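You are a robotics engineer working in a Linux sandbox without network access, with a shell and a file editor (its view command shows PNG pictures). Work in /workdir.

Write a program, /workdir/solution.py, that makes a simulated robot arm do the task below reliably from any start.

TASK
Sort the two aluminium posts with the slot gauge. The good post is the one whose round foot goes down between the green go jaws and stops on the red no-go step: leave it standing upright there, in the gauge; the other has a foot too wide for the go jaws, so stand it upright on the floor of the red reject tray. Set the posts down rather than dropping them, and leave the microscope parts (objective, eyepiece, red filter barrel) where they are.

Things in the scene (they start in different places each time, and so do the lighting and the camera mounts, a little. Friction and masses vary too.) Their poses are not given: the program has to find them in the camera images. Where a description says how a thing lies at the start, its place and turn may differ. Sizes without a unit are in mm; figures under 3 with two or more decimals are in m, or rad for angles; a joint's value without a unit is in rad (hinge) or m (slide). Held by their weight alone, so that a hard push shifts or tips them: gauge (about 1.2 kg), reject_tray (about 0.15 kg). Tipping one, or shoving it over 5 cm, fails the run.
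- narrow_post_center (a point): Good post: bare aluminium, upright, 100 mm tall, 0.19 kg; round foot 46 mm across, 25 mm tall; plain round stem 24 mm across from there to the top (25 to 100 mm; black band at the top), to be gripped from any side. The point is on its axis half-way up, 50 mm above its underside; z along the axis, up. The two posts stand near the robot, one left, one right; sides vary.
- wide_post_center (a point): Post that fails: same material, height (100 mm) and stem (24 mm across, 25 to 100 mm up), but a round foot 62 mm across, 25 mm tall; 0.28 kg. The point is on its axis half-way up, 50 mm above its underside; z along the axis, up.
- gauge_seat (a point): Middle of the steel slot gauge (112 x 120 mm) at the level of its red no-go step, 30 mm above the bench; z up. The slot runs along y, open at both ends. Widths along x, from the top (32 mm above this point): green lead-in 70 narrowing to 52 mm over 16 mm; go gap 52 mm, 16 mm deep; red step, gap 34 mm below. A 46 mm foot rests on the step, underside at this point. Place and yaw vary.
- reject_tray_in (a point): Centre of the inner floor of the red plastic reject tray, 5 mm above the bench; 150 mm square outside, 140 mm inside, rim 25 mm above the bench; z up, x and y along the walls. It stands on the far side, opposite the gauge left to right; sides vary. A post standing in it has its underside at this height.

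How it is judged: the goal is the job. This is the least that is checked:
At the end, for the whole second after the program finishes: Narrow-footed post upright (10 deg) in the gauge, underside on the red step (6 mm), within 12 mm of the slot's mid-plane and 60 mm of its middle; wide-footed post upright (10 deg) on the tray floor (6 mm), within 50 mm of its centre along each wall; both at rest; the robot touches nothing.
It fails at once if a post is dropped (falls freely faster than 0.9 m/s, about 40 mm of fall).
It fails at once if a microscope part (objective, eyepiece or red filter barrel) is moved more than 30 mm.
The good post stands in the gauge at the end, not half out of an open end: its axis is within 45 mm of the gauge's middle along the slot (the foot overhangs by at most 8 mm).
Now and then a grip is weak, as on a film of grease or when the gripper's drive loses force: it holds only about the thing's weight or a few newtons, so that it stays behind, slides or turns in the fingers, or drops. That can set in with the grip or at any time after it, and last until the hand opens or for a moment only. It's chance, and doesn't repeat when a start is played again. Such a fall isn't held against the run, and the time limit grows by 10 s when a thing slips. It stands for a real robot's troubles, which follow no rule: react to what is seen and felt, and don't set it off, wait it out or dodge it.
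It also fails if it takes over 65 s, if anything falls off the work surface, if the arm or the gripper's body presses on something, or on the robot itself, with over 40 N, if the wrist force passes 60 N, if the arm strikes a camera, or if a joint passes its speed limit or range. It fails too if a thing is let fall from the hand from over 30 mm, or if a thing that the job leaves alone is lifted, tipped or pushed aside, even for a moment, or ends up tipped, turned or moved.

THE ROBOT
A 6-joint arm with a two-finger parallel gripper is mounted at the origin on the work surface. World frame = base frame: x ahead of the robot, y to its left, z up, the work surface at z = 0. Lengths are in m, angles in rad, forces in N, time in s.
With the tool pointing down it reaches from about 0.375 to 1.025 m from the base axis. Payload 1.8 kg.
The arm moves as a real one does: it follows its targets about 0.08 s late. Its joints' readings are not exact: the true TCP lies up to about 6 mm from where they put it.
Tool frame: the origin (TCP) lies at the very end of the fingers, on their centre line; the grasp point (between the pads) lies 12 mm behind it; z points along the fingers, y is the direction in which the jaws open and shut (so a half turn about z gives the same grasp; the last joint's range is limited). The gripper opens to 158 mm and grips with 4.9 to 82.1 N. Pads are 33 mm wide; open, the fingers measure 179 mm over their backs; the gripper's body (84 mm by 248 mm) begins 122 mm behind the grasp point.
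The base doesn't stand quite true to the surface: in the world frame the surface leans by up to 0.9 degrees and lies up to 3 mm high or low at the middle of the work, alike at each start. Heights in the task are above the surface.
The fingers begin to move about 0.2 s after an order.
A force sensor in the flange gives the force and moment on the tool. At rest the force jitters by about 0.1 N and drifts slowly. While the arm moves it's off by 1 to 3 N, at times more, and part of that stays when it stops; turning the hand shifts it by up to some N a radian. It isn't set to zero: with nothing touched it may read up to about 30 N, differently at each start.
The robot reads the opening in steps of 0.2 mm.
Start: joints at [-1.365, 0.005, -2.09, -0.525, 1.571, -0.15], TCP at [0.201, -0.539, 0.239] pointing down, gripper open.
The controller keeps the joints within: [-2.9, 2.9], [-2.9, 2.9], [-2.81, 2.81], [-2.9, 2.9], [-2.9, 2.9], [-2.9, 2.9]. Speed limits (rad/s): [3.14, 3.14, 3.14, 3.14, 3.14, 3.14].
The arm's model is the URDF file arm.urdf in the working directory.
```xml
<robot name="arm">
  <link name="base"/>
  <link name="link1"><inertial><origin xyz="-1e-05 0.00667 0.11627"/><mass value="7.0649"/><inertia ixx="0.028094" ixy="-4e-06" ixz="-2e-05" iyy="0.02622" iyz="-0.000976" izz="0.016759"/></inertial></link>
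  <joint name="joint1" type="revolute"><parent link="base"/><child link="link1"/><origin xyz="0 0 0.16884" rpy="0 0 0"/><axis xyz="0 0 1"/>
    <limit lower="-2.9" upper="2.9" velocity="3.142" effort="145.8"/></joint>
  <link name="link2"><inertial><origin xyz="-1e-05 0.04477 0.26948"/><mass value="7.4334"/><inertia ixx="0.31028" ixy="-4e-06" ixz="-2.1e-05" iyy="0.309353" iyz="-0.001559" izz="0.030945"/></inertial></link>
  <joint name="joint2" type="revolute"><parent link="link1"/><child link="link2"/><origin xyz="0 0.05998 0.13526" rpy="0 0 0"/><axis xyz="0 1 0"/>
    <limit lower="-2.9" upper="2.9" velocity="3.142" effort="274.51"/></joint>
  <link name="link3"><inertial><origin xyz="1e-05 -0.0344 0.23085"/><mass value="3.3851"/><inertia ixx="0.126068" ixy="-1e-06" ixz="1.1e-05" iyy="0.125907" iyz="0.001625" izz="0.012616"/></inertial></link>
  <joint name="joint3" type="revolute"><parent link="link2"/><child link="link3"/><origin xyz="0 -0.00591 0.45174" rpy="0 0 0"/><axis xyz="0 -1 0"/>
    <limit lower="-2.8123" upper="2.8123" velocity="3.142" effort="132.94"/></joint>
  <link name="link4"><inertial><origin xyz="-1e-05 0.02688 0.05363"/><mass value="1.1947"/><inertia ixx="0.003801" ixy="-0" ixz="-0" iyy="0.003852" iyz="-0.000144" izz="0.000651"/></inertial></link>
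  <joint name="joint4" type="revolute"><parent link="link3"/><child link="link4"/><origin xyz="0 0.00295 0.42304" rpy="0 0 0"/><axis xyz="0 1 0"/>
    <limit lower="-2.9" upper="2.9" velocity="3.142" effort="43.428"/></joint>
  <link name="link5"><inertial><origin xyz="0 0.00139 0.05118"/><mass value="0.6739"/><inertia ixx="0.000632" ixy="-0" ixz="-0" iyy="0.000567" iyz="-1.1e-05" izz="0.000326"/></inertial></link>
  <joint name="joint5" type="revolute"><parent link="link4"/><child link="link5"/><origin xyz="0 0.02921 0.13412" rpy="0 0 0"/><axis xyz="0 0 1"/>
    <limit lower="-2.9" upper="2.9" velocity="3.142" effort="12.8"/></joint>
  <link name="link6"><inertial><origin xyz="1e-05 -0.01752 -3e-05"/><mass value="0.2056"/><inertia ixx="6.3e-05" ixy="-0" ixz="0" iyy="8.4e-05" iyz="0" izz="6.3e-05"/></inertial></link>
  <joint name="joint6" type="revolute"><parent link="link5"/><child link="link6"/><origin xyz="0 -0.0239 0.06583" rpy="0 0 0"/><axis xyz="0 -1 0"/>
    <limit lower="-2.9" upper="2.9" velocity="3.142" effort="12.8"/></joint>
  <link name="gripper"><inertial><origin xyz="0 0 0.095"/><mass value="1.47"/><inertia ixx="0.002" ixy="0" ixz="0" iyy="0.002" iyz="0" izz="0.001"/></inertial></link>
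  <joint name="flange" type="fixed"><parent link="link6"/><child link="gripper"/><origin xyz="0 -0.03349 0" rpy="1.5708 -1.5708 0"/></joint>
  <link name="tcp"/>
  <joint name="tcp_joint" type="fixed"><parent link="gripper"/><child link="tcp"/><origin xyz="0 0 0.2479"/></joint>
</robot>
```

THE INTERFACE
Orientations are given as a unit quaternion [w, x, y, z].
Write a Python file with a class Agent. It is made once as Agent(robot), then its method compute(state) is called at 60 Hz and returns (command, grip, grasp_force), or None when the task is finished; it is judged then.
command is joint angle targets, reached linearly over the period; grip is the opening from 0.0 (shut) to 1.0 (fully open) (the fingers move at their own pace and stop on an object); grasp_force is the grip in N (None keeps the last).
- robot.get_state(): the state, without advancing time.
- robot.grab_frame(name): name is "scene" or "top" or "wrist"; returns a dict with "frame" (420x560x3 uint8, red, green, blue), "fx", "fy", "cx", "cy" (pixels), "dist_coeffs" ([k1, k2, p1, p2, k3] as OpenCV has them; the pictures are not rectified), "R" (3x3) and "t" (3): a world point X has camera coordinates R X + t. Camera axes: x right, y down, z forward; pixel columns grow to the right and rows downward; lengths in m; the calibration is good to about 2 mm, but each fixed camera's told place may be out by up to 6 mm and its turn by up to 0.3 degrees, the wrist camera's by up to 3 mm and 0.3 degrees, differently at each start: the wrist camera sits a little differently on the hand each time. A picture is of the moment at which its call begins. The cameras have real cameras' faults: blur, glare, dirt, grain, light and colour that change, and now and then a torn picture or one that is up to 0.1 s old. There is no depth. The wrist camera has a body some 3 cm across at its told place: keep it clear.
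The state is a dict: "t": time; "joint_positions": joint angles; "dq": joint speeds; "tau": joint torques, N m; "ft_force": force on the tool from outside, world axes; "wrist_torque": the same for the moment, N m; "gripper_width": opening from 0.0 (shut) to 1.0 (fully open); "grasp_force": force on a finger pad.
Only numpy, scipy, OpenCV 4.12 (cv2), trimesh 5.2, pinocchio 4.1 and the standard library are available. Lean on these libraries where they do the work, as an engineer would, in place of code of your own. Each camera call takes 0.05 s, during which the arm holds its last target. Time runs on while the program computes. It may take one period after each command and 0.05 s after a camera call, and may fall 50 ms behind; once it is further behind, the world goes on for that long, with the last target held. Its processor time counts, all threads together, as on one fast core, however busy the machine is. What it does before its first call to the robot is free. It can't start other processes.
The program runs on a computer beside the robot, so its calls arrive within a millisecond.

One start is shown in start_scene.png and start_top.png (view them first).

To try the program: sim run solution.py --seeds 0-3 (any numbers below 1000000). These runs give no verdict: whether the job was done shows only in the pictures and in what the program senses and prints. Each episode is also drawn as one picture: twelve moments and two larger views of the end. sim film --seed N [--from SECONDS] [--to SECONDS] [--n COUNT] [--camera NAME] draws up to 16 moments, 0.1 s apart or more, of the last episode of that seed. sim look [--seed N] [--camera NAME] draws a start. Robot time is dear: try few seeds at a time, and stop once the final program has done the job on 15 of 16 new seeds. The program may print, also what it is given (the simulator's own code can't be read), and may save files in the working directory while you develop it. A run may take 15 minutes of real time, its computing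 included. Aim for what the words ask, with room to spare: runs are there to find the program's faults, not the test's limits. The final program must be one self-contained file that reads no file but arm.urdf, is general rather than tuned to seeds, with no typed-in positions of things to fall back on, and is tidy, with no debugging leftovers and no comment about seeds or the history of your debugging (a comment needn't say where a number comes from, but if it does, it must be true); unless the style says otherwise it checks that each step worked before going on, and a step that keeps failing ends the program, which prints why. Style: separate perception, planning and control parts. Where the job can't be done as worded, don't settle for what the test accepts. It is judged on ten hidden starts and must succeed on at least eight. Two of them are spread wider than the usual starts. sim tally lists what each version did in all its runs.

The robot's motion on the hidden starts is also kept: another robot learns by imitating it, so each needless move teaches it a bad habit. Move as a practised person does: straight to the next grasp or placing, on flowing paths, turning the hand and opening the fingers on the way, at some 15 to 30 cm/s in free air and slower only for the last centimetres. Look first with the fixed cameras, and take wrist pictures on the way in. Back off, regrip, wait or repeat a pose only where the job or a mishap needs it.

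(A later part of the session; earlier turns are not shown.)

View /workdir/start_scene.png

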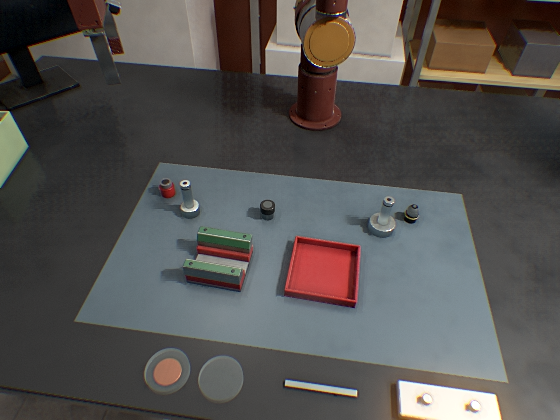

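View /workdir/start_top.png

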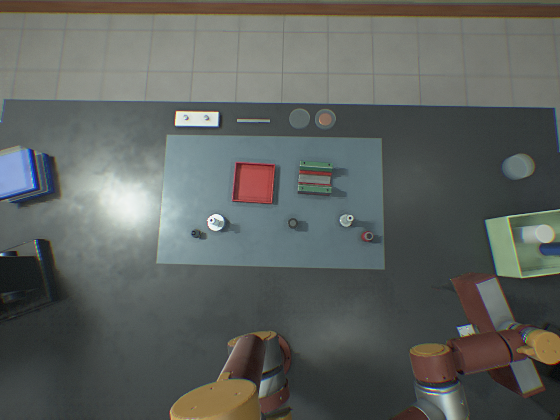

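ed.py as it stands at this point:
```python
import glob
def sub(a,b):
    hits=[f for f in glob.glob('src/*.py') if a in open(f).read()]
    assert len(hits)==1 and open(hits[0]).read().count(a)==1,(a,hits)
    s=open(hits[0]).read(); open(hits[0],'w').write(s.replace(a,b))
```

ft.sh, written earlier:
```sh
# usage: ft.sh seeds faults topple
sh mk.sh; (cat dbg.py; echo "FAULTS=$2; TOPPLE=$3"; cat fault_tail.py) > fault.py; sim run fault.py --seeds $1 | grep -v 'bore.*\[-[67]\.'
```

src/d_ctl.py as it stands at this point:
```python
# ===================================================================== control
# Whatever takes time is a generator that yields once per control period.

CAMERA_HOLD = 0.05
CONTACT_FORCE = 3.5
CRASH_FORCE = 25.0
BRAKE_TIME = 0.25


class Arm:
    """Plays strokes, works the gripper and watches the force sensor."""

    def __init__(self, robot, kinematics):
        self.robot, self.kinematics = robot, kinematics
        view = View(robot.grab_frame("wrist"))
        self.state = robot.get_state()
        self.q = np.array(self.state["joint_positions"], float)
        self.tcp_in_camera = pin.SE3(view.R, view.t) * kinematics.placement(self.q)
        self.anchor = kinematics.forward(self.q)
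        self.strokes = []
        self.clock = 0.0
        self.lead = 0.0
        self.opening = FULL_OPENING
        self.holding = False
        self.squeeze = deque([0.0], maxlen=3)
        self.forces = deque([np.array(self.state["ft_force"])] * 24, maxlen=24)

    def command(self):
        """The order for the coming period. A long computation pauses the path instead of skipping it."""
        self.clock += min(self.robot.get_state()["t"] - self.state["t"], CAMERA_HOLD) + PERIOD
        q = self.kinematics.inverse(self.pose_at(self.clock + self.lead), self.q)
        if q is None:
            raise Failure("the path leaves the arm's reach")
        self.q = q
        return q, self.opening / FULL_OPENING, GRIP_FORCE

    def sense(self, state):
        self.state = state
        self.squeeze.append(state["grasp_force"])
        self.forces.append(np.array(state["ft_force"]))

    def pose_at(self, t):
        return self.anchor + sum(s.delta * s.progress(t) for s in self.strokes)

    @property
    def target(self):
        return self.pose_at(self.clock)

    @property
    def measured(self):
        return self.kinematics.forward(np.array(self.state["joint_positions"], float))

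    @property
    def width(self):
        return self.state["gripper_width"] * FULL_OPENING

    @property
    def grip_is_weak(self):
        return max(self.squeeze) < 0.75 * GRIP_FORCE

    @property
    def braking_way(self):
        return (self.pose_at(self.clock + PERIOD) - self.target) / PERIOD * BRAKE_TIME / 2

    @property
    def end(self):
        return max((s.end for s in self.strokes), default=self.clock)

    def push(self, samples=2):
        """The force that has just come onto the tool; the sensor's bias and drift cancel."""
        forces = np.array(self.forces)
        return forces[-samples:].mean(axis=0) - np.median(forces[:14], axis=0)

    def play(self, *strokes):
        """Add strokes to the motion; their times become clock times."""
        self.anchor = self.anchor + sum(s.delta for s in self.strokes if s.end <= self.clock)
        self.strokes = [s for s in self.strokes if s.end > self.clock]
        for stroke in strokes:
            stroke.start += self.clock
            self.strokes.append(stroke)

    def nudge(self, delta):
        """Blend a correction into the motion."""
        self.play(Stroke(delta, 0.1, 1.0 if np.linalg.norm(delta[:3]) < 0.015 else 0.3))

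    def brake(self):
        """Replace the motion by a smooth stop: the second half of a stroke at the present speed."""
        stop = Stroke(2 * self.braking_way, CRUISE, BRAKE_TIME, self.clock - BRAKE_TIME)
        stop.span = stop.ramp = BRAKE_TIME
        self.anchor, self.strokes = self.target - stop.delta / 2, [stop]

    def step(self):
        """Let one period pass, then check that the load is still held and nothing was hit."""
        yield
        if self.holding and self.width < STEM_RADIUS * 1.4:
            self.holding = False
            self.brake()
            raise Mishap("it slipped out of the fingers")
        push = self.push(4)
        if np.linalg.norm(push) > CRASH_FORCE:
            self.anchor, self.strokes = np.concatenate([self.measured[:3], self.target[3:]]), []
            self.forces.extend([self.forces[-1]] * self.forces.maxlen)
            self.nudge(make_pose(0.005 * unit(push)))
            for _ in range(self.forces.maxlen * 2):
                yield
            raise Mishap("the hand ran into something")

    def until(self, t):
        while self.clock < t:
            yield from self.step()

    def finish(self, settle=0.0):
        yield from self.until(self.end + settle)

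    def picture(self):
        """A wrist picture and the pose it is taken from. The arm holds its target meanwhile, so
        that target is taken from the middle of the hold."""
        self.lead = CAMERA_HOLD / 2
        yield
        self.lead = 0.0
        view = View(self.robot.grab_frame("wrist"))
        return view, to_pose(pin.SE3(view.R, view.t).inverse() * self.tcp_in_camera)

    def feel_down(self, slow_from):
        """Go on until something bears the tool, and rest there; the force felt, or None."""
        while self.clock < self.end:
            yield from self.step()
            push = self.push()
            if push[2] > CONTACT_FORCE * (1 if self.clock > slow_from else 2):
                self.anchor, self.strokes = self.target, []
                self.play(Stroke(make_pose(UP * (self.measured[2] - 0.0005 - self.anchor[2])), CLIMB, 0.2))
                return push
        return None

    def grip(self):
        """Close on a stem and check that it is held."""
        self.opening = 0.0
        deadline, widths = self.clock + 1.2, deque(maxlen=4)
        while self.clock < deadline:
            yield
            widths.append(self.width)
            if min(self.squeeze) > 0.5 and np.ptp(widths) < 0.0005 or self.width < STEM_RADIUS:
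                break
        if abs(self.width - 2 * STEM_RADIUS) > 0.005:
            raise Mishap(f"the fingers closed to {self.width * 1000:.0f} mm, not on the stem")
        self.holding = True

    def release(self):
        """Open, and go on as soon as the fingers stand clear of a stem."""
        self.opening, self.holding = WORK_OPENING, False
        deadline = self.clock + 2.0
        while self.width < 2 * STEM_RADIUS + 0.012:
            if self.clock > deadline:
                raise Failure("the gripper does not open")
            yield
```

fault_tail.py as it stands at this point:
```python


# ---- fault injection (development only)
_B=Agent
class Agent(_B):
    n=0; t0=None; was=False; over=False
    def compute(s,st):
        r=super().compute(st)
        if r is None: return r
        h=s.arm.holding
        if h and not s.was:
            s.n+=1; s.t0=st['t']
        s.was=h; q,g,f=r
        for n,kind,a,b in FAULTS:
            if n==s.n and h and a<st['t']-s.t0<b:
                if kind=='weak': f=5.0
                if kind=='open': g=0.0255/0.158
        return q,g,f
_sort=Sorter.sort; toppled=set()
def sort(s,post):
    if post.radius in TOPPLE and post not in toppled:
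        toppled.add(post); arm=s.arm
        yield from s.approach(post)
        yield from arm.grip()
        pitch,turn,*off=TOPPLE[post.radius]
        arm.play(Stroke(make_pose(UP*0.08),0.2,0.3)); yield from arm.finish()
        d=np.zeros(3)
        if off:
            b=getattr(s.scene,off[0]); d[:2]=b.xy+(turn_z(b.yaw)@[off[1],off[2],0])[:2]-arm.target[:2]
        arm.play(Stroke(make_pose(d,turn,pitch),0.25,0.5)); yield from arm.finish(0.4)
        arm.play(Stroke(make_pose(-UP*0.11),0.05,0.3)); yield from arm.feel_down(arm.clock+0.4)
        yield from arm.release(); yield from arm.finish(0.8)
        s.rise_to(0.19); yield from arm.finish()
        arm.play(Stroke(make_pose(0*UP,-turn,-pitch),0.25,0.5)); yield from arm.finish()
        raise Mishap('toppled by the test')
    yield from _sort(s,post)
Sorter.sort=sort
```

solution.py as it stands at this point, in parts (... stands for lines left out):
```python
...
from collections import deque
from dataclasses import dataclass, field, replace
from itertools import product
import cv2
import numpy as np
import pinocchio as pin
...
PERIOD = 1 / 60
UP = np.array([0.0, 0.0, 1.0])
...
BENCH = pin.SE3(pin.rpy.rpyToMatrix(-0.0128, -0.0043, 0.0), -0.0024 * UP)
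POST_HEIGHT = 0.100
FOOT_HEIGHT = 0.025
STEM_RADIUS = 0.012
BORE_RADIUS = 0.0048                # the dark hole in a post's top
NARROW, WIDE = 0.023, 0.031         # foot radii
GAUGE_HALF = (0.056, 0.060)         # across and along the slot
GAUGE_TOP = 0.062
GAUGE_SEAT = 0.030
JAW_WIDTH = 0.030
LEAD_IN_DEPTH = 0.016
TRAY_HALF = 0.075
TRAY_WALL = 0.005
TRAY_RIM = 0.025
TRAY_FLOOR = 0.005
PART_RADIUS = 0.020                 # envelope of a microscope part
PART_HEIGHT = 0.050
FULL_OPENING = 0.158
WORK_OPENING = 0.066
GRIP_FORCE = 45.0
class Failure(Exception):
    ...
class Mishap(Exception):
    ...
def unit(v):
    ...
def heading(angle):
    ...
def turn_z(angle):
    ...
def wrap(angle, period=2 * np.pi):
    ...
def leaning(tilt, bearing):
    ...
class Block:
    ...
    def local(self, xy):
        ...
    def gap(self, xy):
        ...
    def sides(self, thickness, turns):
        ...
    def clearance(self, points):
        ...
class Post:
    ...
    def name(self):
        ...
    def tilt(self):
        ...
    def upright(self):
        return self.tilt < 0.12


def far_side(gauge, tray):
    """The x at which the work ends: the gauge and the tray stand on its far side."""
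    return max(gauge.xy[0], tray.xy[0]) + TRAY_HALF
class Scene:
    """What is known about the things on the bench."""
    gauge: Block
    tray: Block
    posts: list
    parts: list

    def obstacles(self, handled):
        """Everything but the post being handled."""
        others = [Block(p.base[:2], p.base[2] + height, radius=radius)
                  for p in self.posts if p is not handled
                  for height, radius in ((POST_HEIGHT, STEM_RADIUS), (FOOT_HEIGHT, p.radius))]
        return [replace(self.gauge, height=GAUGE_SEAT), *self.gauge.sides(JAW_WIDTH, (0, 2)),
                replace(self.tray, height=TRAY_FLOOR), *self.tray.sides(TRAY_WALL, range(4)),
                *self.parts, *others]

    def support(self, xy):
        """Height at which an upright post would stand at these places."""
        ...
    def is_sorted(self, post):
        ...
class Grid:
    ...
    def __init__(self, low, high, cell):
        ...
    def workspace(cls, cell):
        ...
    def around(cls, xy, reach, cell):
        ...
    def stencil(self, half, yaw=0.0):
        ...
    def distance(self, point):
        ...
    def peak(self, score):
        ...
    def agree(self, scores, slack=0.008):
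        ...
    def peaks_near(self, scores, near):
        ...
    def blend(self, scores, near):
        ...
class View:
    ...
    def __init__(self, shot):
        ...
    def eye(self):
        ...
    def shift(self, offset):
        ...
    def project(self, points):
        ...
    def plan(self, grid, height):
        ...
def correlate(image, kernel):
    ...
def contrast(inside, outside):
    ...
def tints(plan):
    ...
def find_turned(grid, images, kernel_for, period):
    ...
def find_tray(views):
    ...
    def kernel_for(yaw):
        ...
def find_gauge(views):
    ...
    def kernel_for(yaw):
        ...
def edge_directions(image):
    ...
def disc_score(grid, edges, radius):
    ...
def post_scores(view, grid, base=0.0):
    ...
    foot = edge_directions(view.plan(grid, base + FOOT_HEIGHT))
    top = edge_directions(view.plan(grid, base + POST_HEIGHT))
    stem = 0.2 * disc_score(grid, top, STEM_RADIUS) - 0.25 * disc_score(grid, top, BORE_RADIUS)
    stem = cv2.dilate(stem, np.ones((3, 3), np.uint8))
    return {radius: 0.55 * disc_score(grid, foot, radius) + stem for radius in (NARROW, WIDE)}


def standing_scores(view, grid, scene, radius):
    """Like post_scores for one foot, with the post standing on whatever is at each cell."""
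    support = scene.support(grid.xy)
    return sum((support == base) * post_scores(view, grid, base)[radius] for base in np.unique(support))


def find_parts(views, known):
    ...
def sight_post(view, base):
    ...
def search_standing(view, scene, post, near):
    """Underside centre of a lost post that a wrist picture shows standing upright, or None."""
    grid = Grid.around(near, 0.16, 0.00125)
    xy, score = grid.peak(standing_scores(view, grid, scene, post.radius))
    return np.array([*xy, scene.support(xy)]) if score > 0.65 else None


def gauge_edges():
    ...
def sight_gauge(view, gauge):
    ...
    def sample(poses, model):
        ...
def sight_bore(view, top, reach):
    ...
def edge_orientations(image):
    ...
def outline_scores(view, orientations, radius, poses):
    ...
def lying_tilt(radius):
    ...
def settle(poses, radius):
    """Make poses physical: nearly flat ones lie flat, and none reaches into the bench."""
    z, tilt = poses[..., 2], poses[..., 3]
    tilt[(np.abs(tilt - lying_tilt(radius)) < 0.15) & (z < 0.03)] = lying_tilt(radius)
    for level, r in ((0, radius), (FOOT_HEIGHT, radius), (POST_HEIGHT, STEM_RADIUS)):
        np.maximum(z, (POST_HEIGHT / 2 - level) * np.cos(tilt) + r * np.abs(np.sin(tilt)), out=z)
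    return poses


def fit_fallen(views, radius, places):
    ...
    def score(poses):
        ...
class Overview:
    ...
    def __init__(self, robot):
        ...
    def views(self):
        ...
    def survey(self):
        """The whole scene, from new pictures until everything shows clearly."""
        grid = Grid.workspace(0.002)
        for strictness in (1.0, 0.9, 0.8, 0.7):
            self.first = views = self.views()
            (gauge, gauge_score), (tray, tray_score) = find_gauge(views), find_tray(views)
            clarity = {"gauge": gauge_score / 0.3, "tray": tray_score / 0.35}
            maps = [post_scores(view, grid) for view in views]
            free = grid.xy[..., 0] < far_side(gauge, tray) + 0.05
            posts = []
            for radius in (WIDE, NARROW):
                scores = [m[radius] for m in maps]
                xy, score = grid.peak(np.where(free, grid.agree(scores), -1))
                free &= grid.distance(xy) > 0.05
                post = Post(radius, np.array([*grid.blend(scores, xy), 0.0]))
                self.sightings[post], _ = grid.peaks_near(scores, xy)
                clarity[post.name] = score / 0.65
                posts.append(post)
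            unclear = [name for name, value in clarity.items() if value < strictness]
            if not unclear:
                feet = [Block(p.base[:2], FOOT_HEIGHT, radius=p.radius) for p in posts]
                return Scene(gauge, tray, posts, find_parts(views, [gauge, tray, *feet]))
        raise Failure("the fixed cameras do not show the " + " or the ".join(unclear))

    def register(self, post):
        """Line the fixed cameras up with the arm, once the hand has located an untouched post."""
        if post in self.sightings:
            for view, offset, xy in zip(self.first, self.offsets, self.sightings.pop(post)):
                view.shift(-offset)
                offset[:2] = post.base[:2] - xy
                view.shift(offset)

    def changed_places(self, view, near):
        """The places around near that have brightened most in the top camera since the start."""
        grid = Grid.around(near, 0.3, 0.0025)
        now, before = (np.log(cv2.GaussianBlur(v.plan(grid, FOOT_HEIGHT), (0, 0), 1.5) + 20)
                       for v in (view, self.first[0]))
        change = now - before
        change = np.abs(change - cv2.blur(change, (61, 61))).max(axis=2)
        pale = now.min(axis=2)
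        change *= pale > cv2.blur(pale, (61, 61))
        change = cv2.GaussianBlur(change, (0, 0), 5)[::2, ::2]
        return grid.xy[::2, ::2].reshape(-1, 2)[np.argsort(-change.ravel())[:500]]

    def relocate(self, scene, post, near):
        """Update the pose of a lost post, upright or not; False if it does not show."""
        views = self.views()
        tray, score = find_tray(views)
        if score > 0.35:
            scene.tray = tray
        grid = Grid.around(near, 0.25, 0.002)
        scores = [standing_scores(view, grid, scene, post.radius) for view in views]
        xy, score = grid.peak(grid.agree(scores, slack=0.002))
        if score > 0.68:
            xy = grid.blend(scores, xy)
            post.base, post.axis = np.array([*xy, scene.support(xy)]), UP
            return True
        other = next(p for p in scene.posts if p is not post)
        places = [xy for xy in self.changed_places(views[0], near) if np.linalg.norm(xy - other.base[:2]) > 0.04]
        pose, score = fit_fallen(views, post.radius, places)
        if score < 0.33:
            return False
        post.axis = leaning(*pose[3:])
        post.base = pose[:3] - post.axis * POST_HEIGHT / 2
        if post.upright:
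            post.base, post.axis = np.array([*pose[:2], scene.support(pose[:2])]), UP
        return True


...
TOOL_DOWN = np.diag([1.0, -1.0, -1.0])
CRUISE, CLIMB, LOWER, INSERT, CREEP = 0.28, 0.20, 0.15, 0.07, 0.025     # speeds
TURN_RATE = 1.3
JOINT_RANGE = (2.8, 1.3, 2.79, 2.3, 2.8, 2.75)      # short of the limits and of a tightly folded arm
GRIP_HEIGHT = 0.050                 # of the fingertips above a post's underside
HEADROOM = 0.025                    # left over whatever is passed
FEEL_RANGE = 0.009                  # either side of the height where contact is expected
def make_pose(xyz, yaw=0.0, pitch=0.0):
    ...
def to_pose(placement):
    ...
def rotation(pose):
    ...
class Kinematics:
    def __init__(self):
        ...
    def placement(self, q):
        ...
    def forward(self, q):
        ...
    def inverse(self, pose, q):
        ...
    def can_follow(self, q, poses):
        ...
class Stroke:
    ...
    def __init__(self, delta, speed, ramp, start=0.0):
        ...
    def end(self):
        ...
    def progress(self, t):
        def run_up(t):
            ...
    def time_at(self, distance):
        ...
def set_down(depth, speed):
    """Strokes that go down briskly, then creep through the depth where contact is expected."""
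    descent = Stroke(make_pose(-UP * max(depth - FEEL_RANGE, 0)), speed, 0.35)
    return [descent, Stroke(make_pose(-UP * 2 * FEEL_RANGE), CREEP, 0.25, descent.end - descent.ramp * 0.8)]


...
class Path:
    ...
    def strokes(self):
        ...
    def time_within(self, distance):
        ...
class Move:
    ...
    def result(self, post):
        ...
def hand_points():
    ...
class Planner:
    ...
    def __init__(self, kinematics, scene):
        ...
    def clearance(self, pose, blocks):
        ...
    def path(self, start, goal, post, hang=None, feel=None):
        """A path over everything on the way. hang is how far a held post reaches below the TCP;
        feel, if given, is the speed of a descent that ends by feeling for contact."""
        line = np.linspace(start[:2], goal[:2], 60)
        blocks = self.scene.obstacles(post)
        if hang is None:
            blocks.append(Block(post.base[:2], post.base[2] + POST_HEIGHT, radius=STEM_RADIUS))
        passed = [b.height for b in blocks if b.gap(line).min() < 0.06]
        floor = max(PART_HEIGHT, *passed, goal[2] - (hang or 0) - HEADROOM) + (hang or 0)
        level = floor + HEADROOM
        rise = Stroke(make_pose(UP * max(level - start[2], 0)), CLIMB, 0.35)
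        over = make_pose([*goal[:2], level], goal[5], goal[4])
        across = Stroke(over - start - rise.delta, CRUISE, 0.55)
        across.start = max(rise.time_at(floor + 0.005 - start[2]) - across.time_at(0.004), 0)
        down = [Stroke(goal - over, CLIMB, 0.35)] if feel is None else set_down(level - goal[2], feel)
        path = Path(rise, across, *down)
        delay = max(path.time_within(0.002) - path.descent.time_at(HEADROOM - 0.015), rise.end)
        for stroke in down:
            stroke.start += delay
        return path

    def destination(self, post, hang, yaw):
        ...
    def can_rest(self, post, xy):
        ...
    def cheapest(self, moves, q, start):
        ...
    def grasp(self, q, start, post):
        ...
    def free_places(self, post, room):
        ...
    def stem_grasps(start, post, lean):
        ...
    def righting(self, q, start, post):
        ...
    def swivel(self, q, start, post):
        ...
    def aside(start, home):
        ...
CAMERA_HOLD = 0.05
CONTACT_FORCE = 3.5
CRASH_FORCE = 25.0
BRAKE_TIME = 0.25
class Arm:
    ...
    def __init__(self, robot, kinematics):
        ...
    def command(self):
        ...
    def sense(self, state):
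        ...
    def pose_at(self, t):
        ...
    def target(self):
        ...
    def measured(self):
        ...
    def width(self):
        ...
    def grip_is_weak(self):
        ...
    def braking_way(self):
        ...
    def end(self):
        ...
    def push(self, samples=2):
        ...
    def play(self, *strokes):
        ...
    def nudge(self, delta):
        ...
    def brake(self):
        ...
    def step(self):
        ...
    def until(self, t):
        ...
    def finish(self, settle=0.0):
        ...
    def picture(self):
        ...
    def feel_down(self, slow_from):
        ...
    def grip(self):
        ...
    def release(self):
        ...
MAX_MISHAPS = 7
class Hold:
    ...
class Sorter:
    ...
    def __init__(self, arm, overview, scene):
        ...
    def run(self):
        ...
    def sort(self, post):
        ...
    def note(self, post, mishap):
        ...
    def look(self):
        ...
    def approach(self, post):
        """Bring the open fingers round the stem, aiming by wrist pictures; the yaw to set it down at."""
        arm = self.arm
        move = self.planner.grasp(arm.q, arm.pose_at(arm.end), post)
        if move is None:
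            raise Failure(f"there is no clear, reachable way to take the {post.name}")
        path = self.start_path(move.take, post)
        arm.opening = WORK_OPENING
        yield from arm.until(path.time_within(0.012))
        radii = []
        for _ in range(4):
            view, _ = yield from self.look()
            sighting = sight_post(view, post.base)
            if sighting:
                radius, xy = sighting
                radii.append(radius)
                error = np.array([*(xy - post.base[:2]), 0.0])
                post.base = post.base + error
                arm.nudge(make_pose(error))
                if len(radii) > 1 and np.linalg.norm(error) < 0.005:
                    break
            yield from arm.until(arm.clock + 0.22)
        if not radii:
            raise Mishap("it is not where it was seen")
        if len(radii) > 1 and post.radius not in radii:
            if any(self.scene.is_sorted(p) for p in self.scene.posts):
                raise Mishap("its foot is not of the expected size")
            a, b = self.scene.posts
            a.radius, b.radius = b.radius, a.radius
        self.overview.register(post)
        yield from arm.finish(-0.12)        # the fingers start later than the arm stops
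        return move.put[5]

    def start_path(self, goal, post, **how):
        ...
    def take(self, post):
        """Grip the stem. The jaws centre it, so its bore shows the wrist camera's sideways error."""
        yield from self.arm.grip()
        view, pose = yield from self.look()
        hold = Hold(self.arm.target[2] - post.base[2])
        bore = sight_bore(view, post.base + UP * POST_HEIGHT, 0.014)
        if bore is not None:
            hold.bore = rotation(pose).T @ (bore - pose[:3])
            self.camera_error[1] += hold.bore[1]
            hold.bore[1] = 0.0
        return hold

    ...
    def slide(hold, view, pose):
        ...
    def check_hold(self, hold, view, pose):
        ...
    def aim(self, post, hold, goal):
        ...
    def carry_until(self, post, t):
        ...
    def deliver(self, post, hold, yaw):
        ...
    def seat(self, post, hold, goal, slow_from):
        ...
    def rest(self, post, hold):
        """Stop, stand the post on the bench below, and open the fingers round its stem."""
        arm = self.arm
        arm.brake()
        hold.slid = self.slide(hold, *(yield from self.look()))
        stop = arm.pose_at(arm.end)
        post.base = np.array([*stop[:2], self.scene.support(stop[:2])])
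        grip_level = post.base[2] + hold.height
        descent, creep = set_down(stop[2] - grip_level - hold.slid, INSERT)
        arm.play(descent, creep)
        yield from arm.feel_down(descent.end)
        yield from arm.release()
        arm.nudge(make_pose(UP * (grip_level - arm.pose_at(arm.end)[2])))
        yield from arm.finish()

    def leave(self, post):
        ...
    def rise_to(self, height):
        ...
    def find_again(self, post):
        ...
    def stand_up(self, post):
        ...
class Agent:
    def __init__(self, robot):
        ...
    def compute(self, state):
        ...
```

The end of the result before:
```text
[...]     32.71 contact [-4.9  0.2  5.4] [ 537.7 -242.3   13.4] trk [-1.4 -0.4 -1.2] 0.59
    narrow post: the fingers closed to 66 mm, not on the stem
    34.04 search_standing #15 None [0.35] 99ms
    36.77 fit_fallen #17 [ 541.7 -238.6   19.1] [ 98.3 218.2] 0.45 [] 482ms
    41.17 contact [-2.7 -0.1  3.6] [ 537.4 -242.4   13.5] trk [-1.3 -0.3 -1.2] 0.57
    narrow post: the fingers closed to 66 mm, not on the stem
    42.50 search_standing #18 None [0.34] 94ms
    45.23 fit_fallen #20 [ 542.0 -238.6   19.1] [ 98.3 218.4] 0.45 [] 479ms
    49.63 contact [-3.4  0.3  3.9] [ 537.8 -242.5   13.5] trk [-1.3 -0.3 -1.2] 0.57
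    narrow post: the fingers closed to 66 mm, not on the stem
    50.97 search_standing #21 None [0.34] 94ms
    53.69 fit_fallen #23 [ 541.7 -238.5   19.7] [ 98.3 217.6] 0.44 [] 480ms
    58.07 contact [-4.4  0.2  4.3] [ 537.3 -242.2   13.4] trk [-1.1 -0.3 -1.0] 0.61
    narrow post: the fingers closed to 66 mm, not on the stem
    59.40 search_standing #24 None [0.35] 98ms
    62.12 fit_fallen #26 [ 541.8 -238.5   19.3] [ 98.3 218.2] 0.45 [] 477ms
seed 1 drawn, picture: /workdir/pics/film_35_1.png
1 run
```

```bash
cd /workdir; sim film --seed 1 --from 14.6 --to 16.4 --n 6 --camera wrist
```

View /workdir/pics/film_35_1.png

```text
picture: /workdir/pics/part_0_1.png
```

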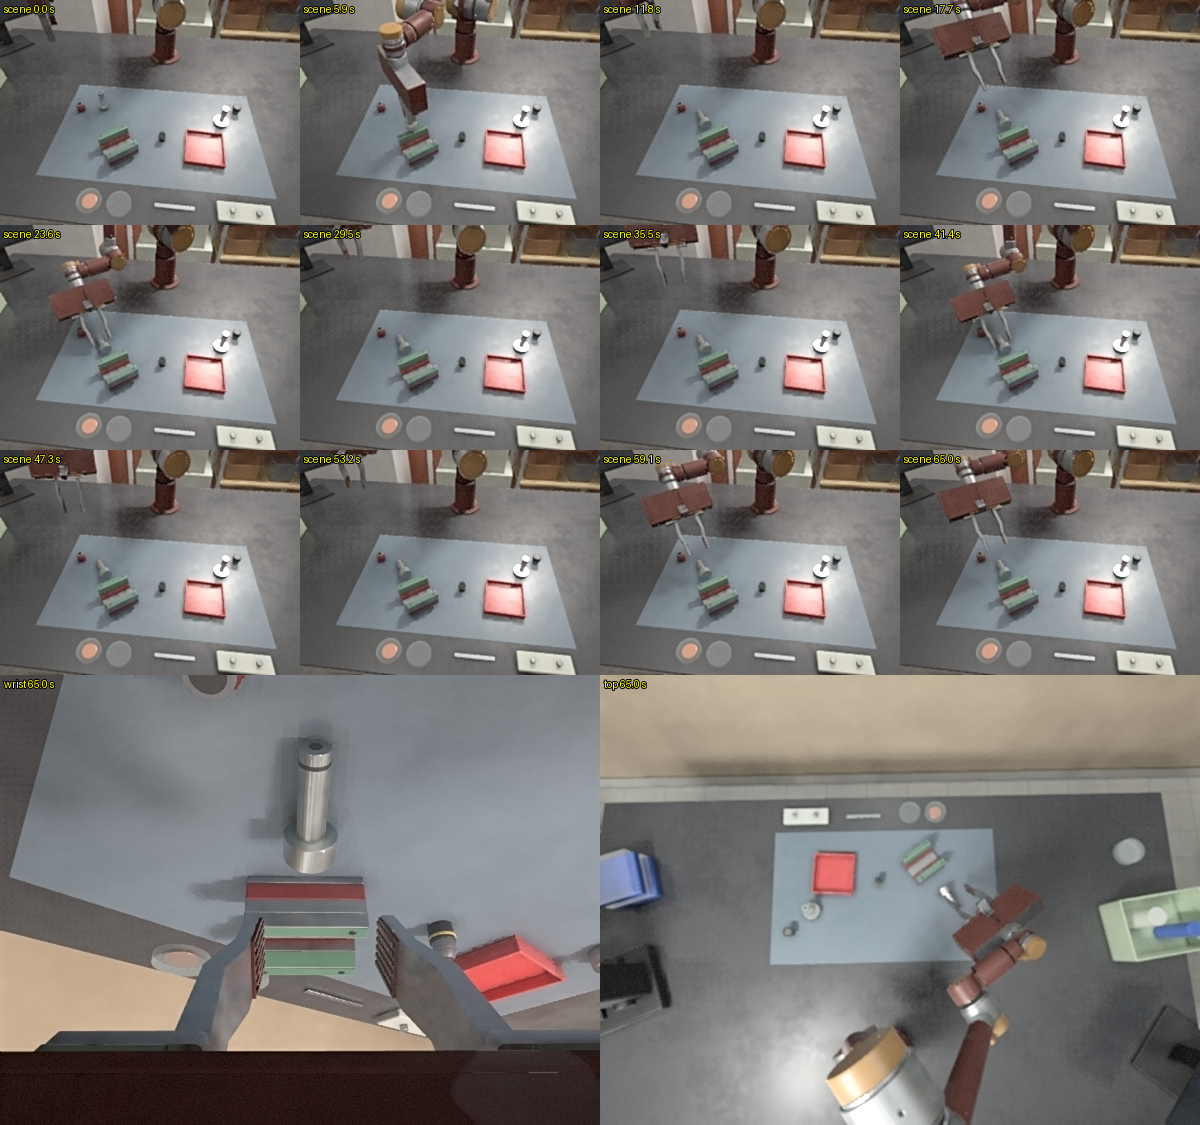

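```bash
cd /workdir; grep 'bore.*\[-[67]\.' o.txt | sed 's/.*\[\(-[67]\.[0-9]\) *\([-0-9.]*\).*/\2/' | sort -n | uniq -c | tr '\n' ' '; python - <<'E'
from ed import sub
sub('''            if min(self.squeeze) > 0.5 and np.ptp(widths) < 0.0005 or self.width < STEM_RADIUS:
''','''            stalled = min(self.squeeze) > 0.5 and np.ptp(widths) < 0.0005
            if self.width < STEM_RADIUS or (stalled and self.width < 3 * STEM_RADIUS):
''')
s=open('src/d_ctl.py').read(); a=s.index("    def command("); b=s.index("    def sense(")
open('src/d_ctl.py','w').write(s[:a]+'''    def command(self):
        """The order for the coming period. The path's clock waits for a long computation, and runs
        slower where a joint would otherwise be too fast."""
        interval = min(self.robot.get_state()["t"] - self.state["t"], CAMERA_HOLD) + PERIOD
        now, later = (self.joints_at(self.clock + dt) for dt in (0.0, interval))
        self.clock += interval / max(np.abs(later - now).max() / (JOINT_SPEED * interval), 1.0)
        self.q = self.joints_at(self.clock + self.lead)
        return self.q, self.opening / FULL_OPENING, GRIP_FORCE

    def joints_at(self, t):
        q = self.kinematics.inverse(self.pose_at(t), self.q)
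        if q is None:
            raise Failure("the path leaves the arm's reach")
        return q

'''+s[b:])
sub("BRAKE_TIME = 0.25\n","BRAKE_TIME = 0.25\nJOINT_SPEED = 1.8\n")
sub('''    tilt[(np.abs(tilt - lying_tilt(radius)) < 0.15) & (z < 0.03)] = lying_tilt(radius)
''','''    flat = (np.abs(tilt - lying_tilt(radius)) < 0.15) & (z < 0.035)
    z[flat], tilt[flat] = np.minimum(z[flat], 0.026), lying_tilt(radius)
''')
sub('''    return sum((support == base) * post_scores(view, grid, base)[radius] for base in np.unique(support))
''','''    score = sum((support == base) * post_scores(view, grid, base)[post.radius] for base in np.unique(support))
    return score * (grid.distance(scene.other(post).base) > 0.04)
''')
sub("def standing_scores(view, grid, scene, radius):\n    \"\"\"Like post_scores for one foot, with the post standing","def standing_scores(view, grid, scene, post):\n    \"\"\"Like post_scores for one post, standing")
sub("grid.peak(standing_scores(view, grid, scene, post.radius))","grid.peak(standing_scores(view, grid, scene, post))")
sub("[standing_scores(view, grid, scene, post.radius) for","[standing_scores(view, grid, scene, post) for")
sub("if score > 0.65 else None","if score > 0.6 else None")
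sub('''        other = next(p for p in scene.posts if p is not post)
        places = [xy for xy in self.changed_places(views[0], near) if np.linalg.norm(xy - other.base[:2]) > 0.04]
''','''        places = self.changed_places(views[0], near, scene.other(post).base)
''')
sub('''    def changed_places(self, view, near):
        """The places around near that have brightened most in the top camera since the start."""''','''    def changed_places(self, view, near, ignored):
        """The pale places around near that have changed most in the top camera since the start."""''')
sub("change *= pale > cv2.blur(pale, (61, 61))","change *= (pale > cv2.blur(pale, (61, 61))) & (grid.distance(ignored) > 0.04)")
sub('''    def obstacles(self, handled):
        """Everything but the post being handled."""
        others = [Block(p.base[:2], p.base[2] + height, radius=radius)
                  for p in self.posts if p is not handled
                  for height, radius in ((POST_HEIGHT, STEM_RADIUS), (FOOT_HEIGHT, p.radius))]
''','''    def other(self, post):
        return next(p for p in self.posts if p is not post)

    def obstacles(self, handled):
        """Everything but the post being handled."""
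''')
sub("*self.parts, *others]","*self.parts, *self.other(handled).blocks()]")
sub('''        return self.tilt < 0.12
''','''        return self.tilt < 0.12

    def blocks(self):
        return [Block(self.base[:2], self.base[2] + height, radius=radius)
                for height, radius in ((POST_HEIGHT, STEM_RADIUS), (FOOT_HEIGHT, self.radius))]
''')
sub('''        blocks = self.scene.obstacles(post)
        if hang is None:
            blocks.append(Block(post.base[:2], post.base[2] + POST_HEIGHT, radius=STEM_RADIUS))
''','''        blocks = self.scene.obstacles(post) + (post.blocks() if hang is None else [])
''')
sub('''                feet = [Block(p.base[:2], FOOT_HEIGHT, radius=p.radius) for p in posts]
                return Scene(gauge, tray, posts, find_parts(views, [gauge, tray, *feet]))''','''                known = [gauge, tray, *posts[0].blocks(), *posts[1].blocks()]
                return Scene(gauge, tray, posts, find_parts(views, known))''')
sub('''            if any(self.scene.is_sorted(p) for p in self.scene.posts):
                raise Mishap("its foot is not of the expected size")
            a, b = self.scene.posts
            a.radius, b.radius = b.radius, a.radius
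''','''            other = self.scene.other(post)
            if self.scene.is_sorted(other):
                raise Mishap("its foot is not of the expected size")
            post.radius, other.radius = other.radius, post.radius
''')
sub("set_down(stop[2] - grip_level - hold.slid, INSERT)","set_down(stop[2] - grip_level - hold.slid - FEEL_RANGE / 2, INSERT)")
sub('''        arm.nudge(make_pose(UP * (grip_level - arm.pose_at(arm.end)[2])))
        yield from arm.finish()
''','''        excess = arm.pose_at(arm.end)[2] - grip_level
        if abs(excess) > 0.006:
            arm.nudge(make_pose(-UP * excess))
        yield from arm.finish()
''')
sub("grip_level = post.base[2] + hold.height","grip_level = post.base[2] + max(hold.height, GRIP_HEIGHT)")
sub('''            hold.bore = rotation(pose).T @ (bore - pose[:3])
            self.camera_error[1] += hold.bore[1]
            hold.bore[1] = 0.0
''','''            x, y, z = rotation(pose).T @ (bore - pose[:3])
            if abs(self.camera_error[1] + y) < 0.005:
                self.camera_error[1] += y
                hold.bore = np.array([x, 0.0, z])
''')
sub('''    descent = Stroke(make_pose(-UP * max(depth - FEEL_RANGE, 0)), speed, 0.35)
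    return [descent, Stroke(make_pose(-UP * 2 * FEEL_RANGE), CREEP, 0.25, descent.end - descent.ramp * 0.8)]
''','''    descent = Stroke(make_pose(-UP * max(depth - FEEL_RANGE, 0)), speed, 0.35)
    creep = np.clip(depth + FEEL_RANGE, 0, 2 * FEEL_RANGE)
    return [descent, Stroke(make_pose(-UP * creep), CREEP, 0.25, descent.end - 0.8 * descent.ramp)]
''')
s=open('fault_tail.py').read()
s=s.replace("        r=super().compute(st)\n","        if any(k=='open' for _,k,_,_ in FAULTS) and s.arm and s.arm.holding: st=dict(st,grasp_force=45.)\n        r=super().compute(st)\n")
s+='''
_sg=sight_gauge; _n=[0]
def sight_gauge(v,g):
    r=_sg(v,g); _n[0]+=1
    if r and _n[0]<=2 and any(k=='bias' for _,k,_,_ in FAULTS): r.xy=r.xy+0.008*heading(r.yaw)[:2]
    return r
'''
open('fault_tail.py','w').write(s)
E
sh ft.sh 1 "[(0,'bias',0,0)]" "{NARROW:(0.0,0,'gauge',-0.06,0)}"; sh ft.sh 4 "[(1,'open',0.4,0.47),(2,'open',0.75,1.2)]" "{}"; sh ft.sh 6 "[]" "{NARROW:(0.8,0,'tray',0.0,0.04)}"
```

```text
      1 -0.6       3 -0.5       6 -0.3       5 -0.2       6 -0.1       6 -0.0       2 0.0       9 0.1       8 0.2       3 0.3 seed 1: ran (32.79 s, 1.16 s of it while the program computed)
  peaks (forces smoothed over 0.04 s; joint_speed as a share of its limit): {'wrist_N': 12.38, 'joint_speed': 0.6}
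  printed:
    2.14 sight_post #3 0.023 [ 4.0 -2.0] [0.81, 0.4] 11ms
    2.39 sight_post #4 0.023 [0.0 0.0] [0.82, 0.38] 7ms
    6.01 contact [-2.9 -0.1  6.9] [ 625.1 -175.1  114.1] trk [ 1.6 -1.0 -5.8] 0.18
    narrow post: toppled by the test
    8.21 search_standing #5 None [0.33] 109ms
    10.97 fit_fallen #7 [ 543.2 -235.6   21.6] [ 98.3 216.7] 0.47 [] 578ms
    15.53 contact None [ 538.3 -238.9   13.7] trk [-0.0  0.3  0.1] 0.70
    19.14 contact [-1.3  0.5  6.7] [ 577.9 -240.7   56.0] trk [ 2.4 -0.7 -2.1] 0.37
    20.98 sight_post #8 0.023 [ 5.0 -1.0] [0.89, 0.31] 11ms
    21.23 sight_post #9 0.023 [-1.0  1.0] [0.8, 0.25] 11ms
    22.39 sight_bore #10 [-3.0 -3.3 -0.0] [0.95] 10ms
    23.51 sight_gauge #12 [-0.1 -6.7] -1.1 [] 11ms
    23.81 sight_gauge #13 [-7.5  0.6] -0.4 [] 8ms
    24.57 contact [-2.4  3.1  7.4] [ 683.2 -138.0   82.0] trk [ 1.1 -1.4 -3.2] 0.35
    25.09 sight_post #14 0.023 [0.0 3.0] [0.78, 0.46] 11ms
    27.16 sight_post #15 0.031 [ 3.0 -1.0] [0.36, 0.84] 7ms
    27.41 sight_post #16 0.031 [0.0 0.0] [0.32, 0.83] 11ms
    28.27 sight_bore #17 [ 1.1 -0.9  0.0] [0.94] 11ms
    30.38 contact [-0.8  0.2  4.6] [646.7 193.2  56.6] trk [ 0.7 -1.6 -3.9] 0.40
    30.89 sight_post #20 0.031 [ 5.0 -1.0] [0.5, 0.83] 10ms
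    Done: the narrow post stands in the gauge and the wide post in the tray.
    data/r18758645.pkl min grip 44.5
seed 1 drawn, picture: /workdir/pics/film_36_1.png
1 run
seed 4: ran (18.72 s, 0.33 s of it while the program computed)
  peaks (forces smoothed over 0.04 s; joint_speed as a share of its limit): {'wrist_N': 6.12, 'joint_speed': 0.38}
  printed:
    2.44 sight_post #3 0.023 [12.0 -1.0] [0.89, 0.31] 7ms
    2.69 sight_post #4 0.023 [0.0 0.0] [0.88, 0.27] 7ms
    3.49 sight_bore #5 [-0.6 -0.5  0.0] [0.82] 11ms
    4.61 sight_bore #6 [ 2.7 -1.4  0.0] [0.84] 11ms
    5.19 sight_bore #7 [ 2.7 -1.3  0.0] [0.89] 11ms
    5.19 sight_gauge #7 [5.0 3.3] 3.6 [] 15ms
    5.49 sight_bore #8 [ 2.8 -1.3  0.0] [0.9] 11ms
    5.49 sight_gauge #8 [0.3 1.4] -0.7 [] 7ms
    6.51 contact [-2.1  0.2  4.5] [639.4 110.5 101.4] trk [-0.1 -0.4 -2.0] 0.61
    6.53 sight_bore #9 [ 2.8 -1.2 -0.0] [0.88] 7ms
    7.09 sight_post #10 0.023 [ 0.0 -2.0] [0.87, 0.4] 11ms
    8.22 sight_post #11 0.031 [11.0  2.0] [0.33, 0.92] 11ms
    8.47 sight_post #12 0.031 [0.0 0.0] [0.38, 0.86] 11ms
    9.36 sight_bore #13 [ 0.9  0.6 -0.0] [0.86] 10ms
    10.62 sight_bore #14 None [0.45] 7ms
    wide post: it slipped out of the fingers
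    11.64 search_standing #15 [502.2  35.4   0.0] [0.9] 127ms
    13.06 sight_post #16 0.031 [0.0 2.0] [0.41, 0.86] 7ms
    13.31 sight_post #17 0.031 [0.0 0.0] [0.37, 0.8] 7ms
    14.06 sight_bore #18 [-0.4 -0.7  0.0] [0.85] 10ms
    16.31 contact [-3.9  0.1  8.0] [ 655.8 -127.9   57.1] trk [ 0.6 -0.5 -2.8] 0.33
    16.82 sight_post #21 0.031 [0.0 1.0] [0.43, 0.82] 7ms
    Done: the narrow post stands in the gauge and the wide post in the tray.
    data/r18772920.pkl min grip 45.0
seed 4 drawn, picture: /workdir/pics/film_37_4.png
1 run
seed 6: ran (41.83 s, 1.14 s of it while the program computed)
  peaks (forces smoothed over 0.04 s; joint_speed as a share of its limit): {'wrist_N': 16.87, 'joint_speed': 0.5}
  printed:
    2.75 sight_post #3 0.023 [3.0 3.0] [0.85, 0.31] 10ms
    3.00 sight_post #4 0.023 [0.0 0.0] [0.81, 0.28] 7ms
    7.63 contact [-1.6 -1.9  5.3] [ 606.4 -233.7   57.2] trk [-3.2 -1.2 -3.5] 1.30
    narrow post: toppled by the test
    11.17 search_standing #5 None [0.45] 63ms
    13.70 fit_fallen #7 [ 600.5 -280.6   26.0] [ 98.3 263.1] 0.50 [] 592ms
    18.35 contact None [ 599.0 -292.0   12.1] trk [-0.4  0.1  0.2] 0.70
    21.42 contact [-0.9  1.1  3.5] [ 577.1 -441.8    7.6] trk [-0.2 -0.7 -2.3] 0.06
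    24.44 contact [-4.4  0.4  5.0] [ 580.3 -437.1   14.3] trk [-1.6 -0.5 -2.0] 0.40
    28.02 contact [-0.0  0.9  3.9] [ 609.6 -428.8   56.2] trk [ 3.1 -1.0 -1.9] 0.38
    29.52 sight_post #8 0.023 [ 1.0 -2.0] [0.84, 0.34] 7ms
    29.77 sight_post #9 0.023 [1.0 1.0] [0.79, 0.22] 8ms
    30.73 sight_bore #10 [-1.5 -0.6 -0.0] [0.72] 7ms
    33.21 sight_gauge #12 [4.8 5.3] -2.1 [] 12ms
    33.52 sight_gauge #13 [-0.7  0.3] 0.0 [] 8ms
    34.31 contact [-1.4  0.1  4.0] [629.2  95.1  81.2] trk [-0.3 -1.2 -3.2] 0.38
    34.83 sight_post #14 0.023 [3.0 1.0] [0.77, 0.43] 8ms
    35.84 sight_post #15 0.031 [6.0 3.0] [0.28, 0.91] 8ms
    36.09 sight_post #16 0.031 [0.0 1.0] [0.29, 0.78] 8ms
    36.96 sight_bore #17 [ 0.3 -0.9  0.0] [0.86] 10ms
    39.41 contact [-1.1  0.6  3.9] [ 606.1 -265.1   57.0] trk [-0.1 -1.1 -3.0] 0.34
    39.92 sight_post #20 0.031 [2.0 0.0] [0.32, 0.83] 7ms
    Done: the narrow post stands in the gauge and the wide post in the tray.
    data/r18797920.pkl min grip 44.7
seed 6 drawn, picture: /workdir/pics/film_38_6.png
1 run
```

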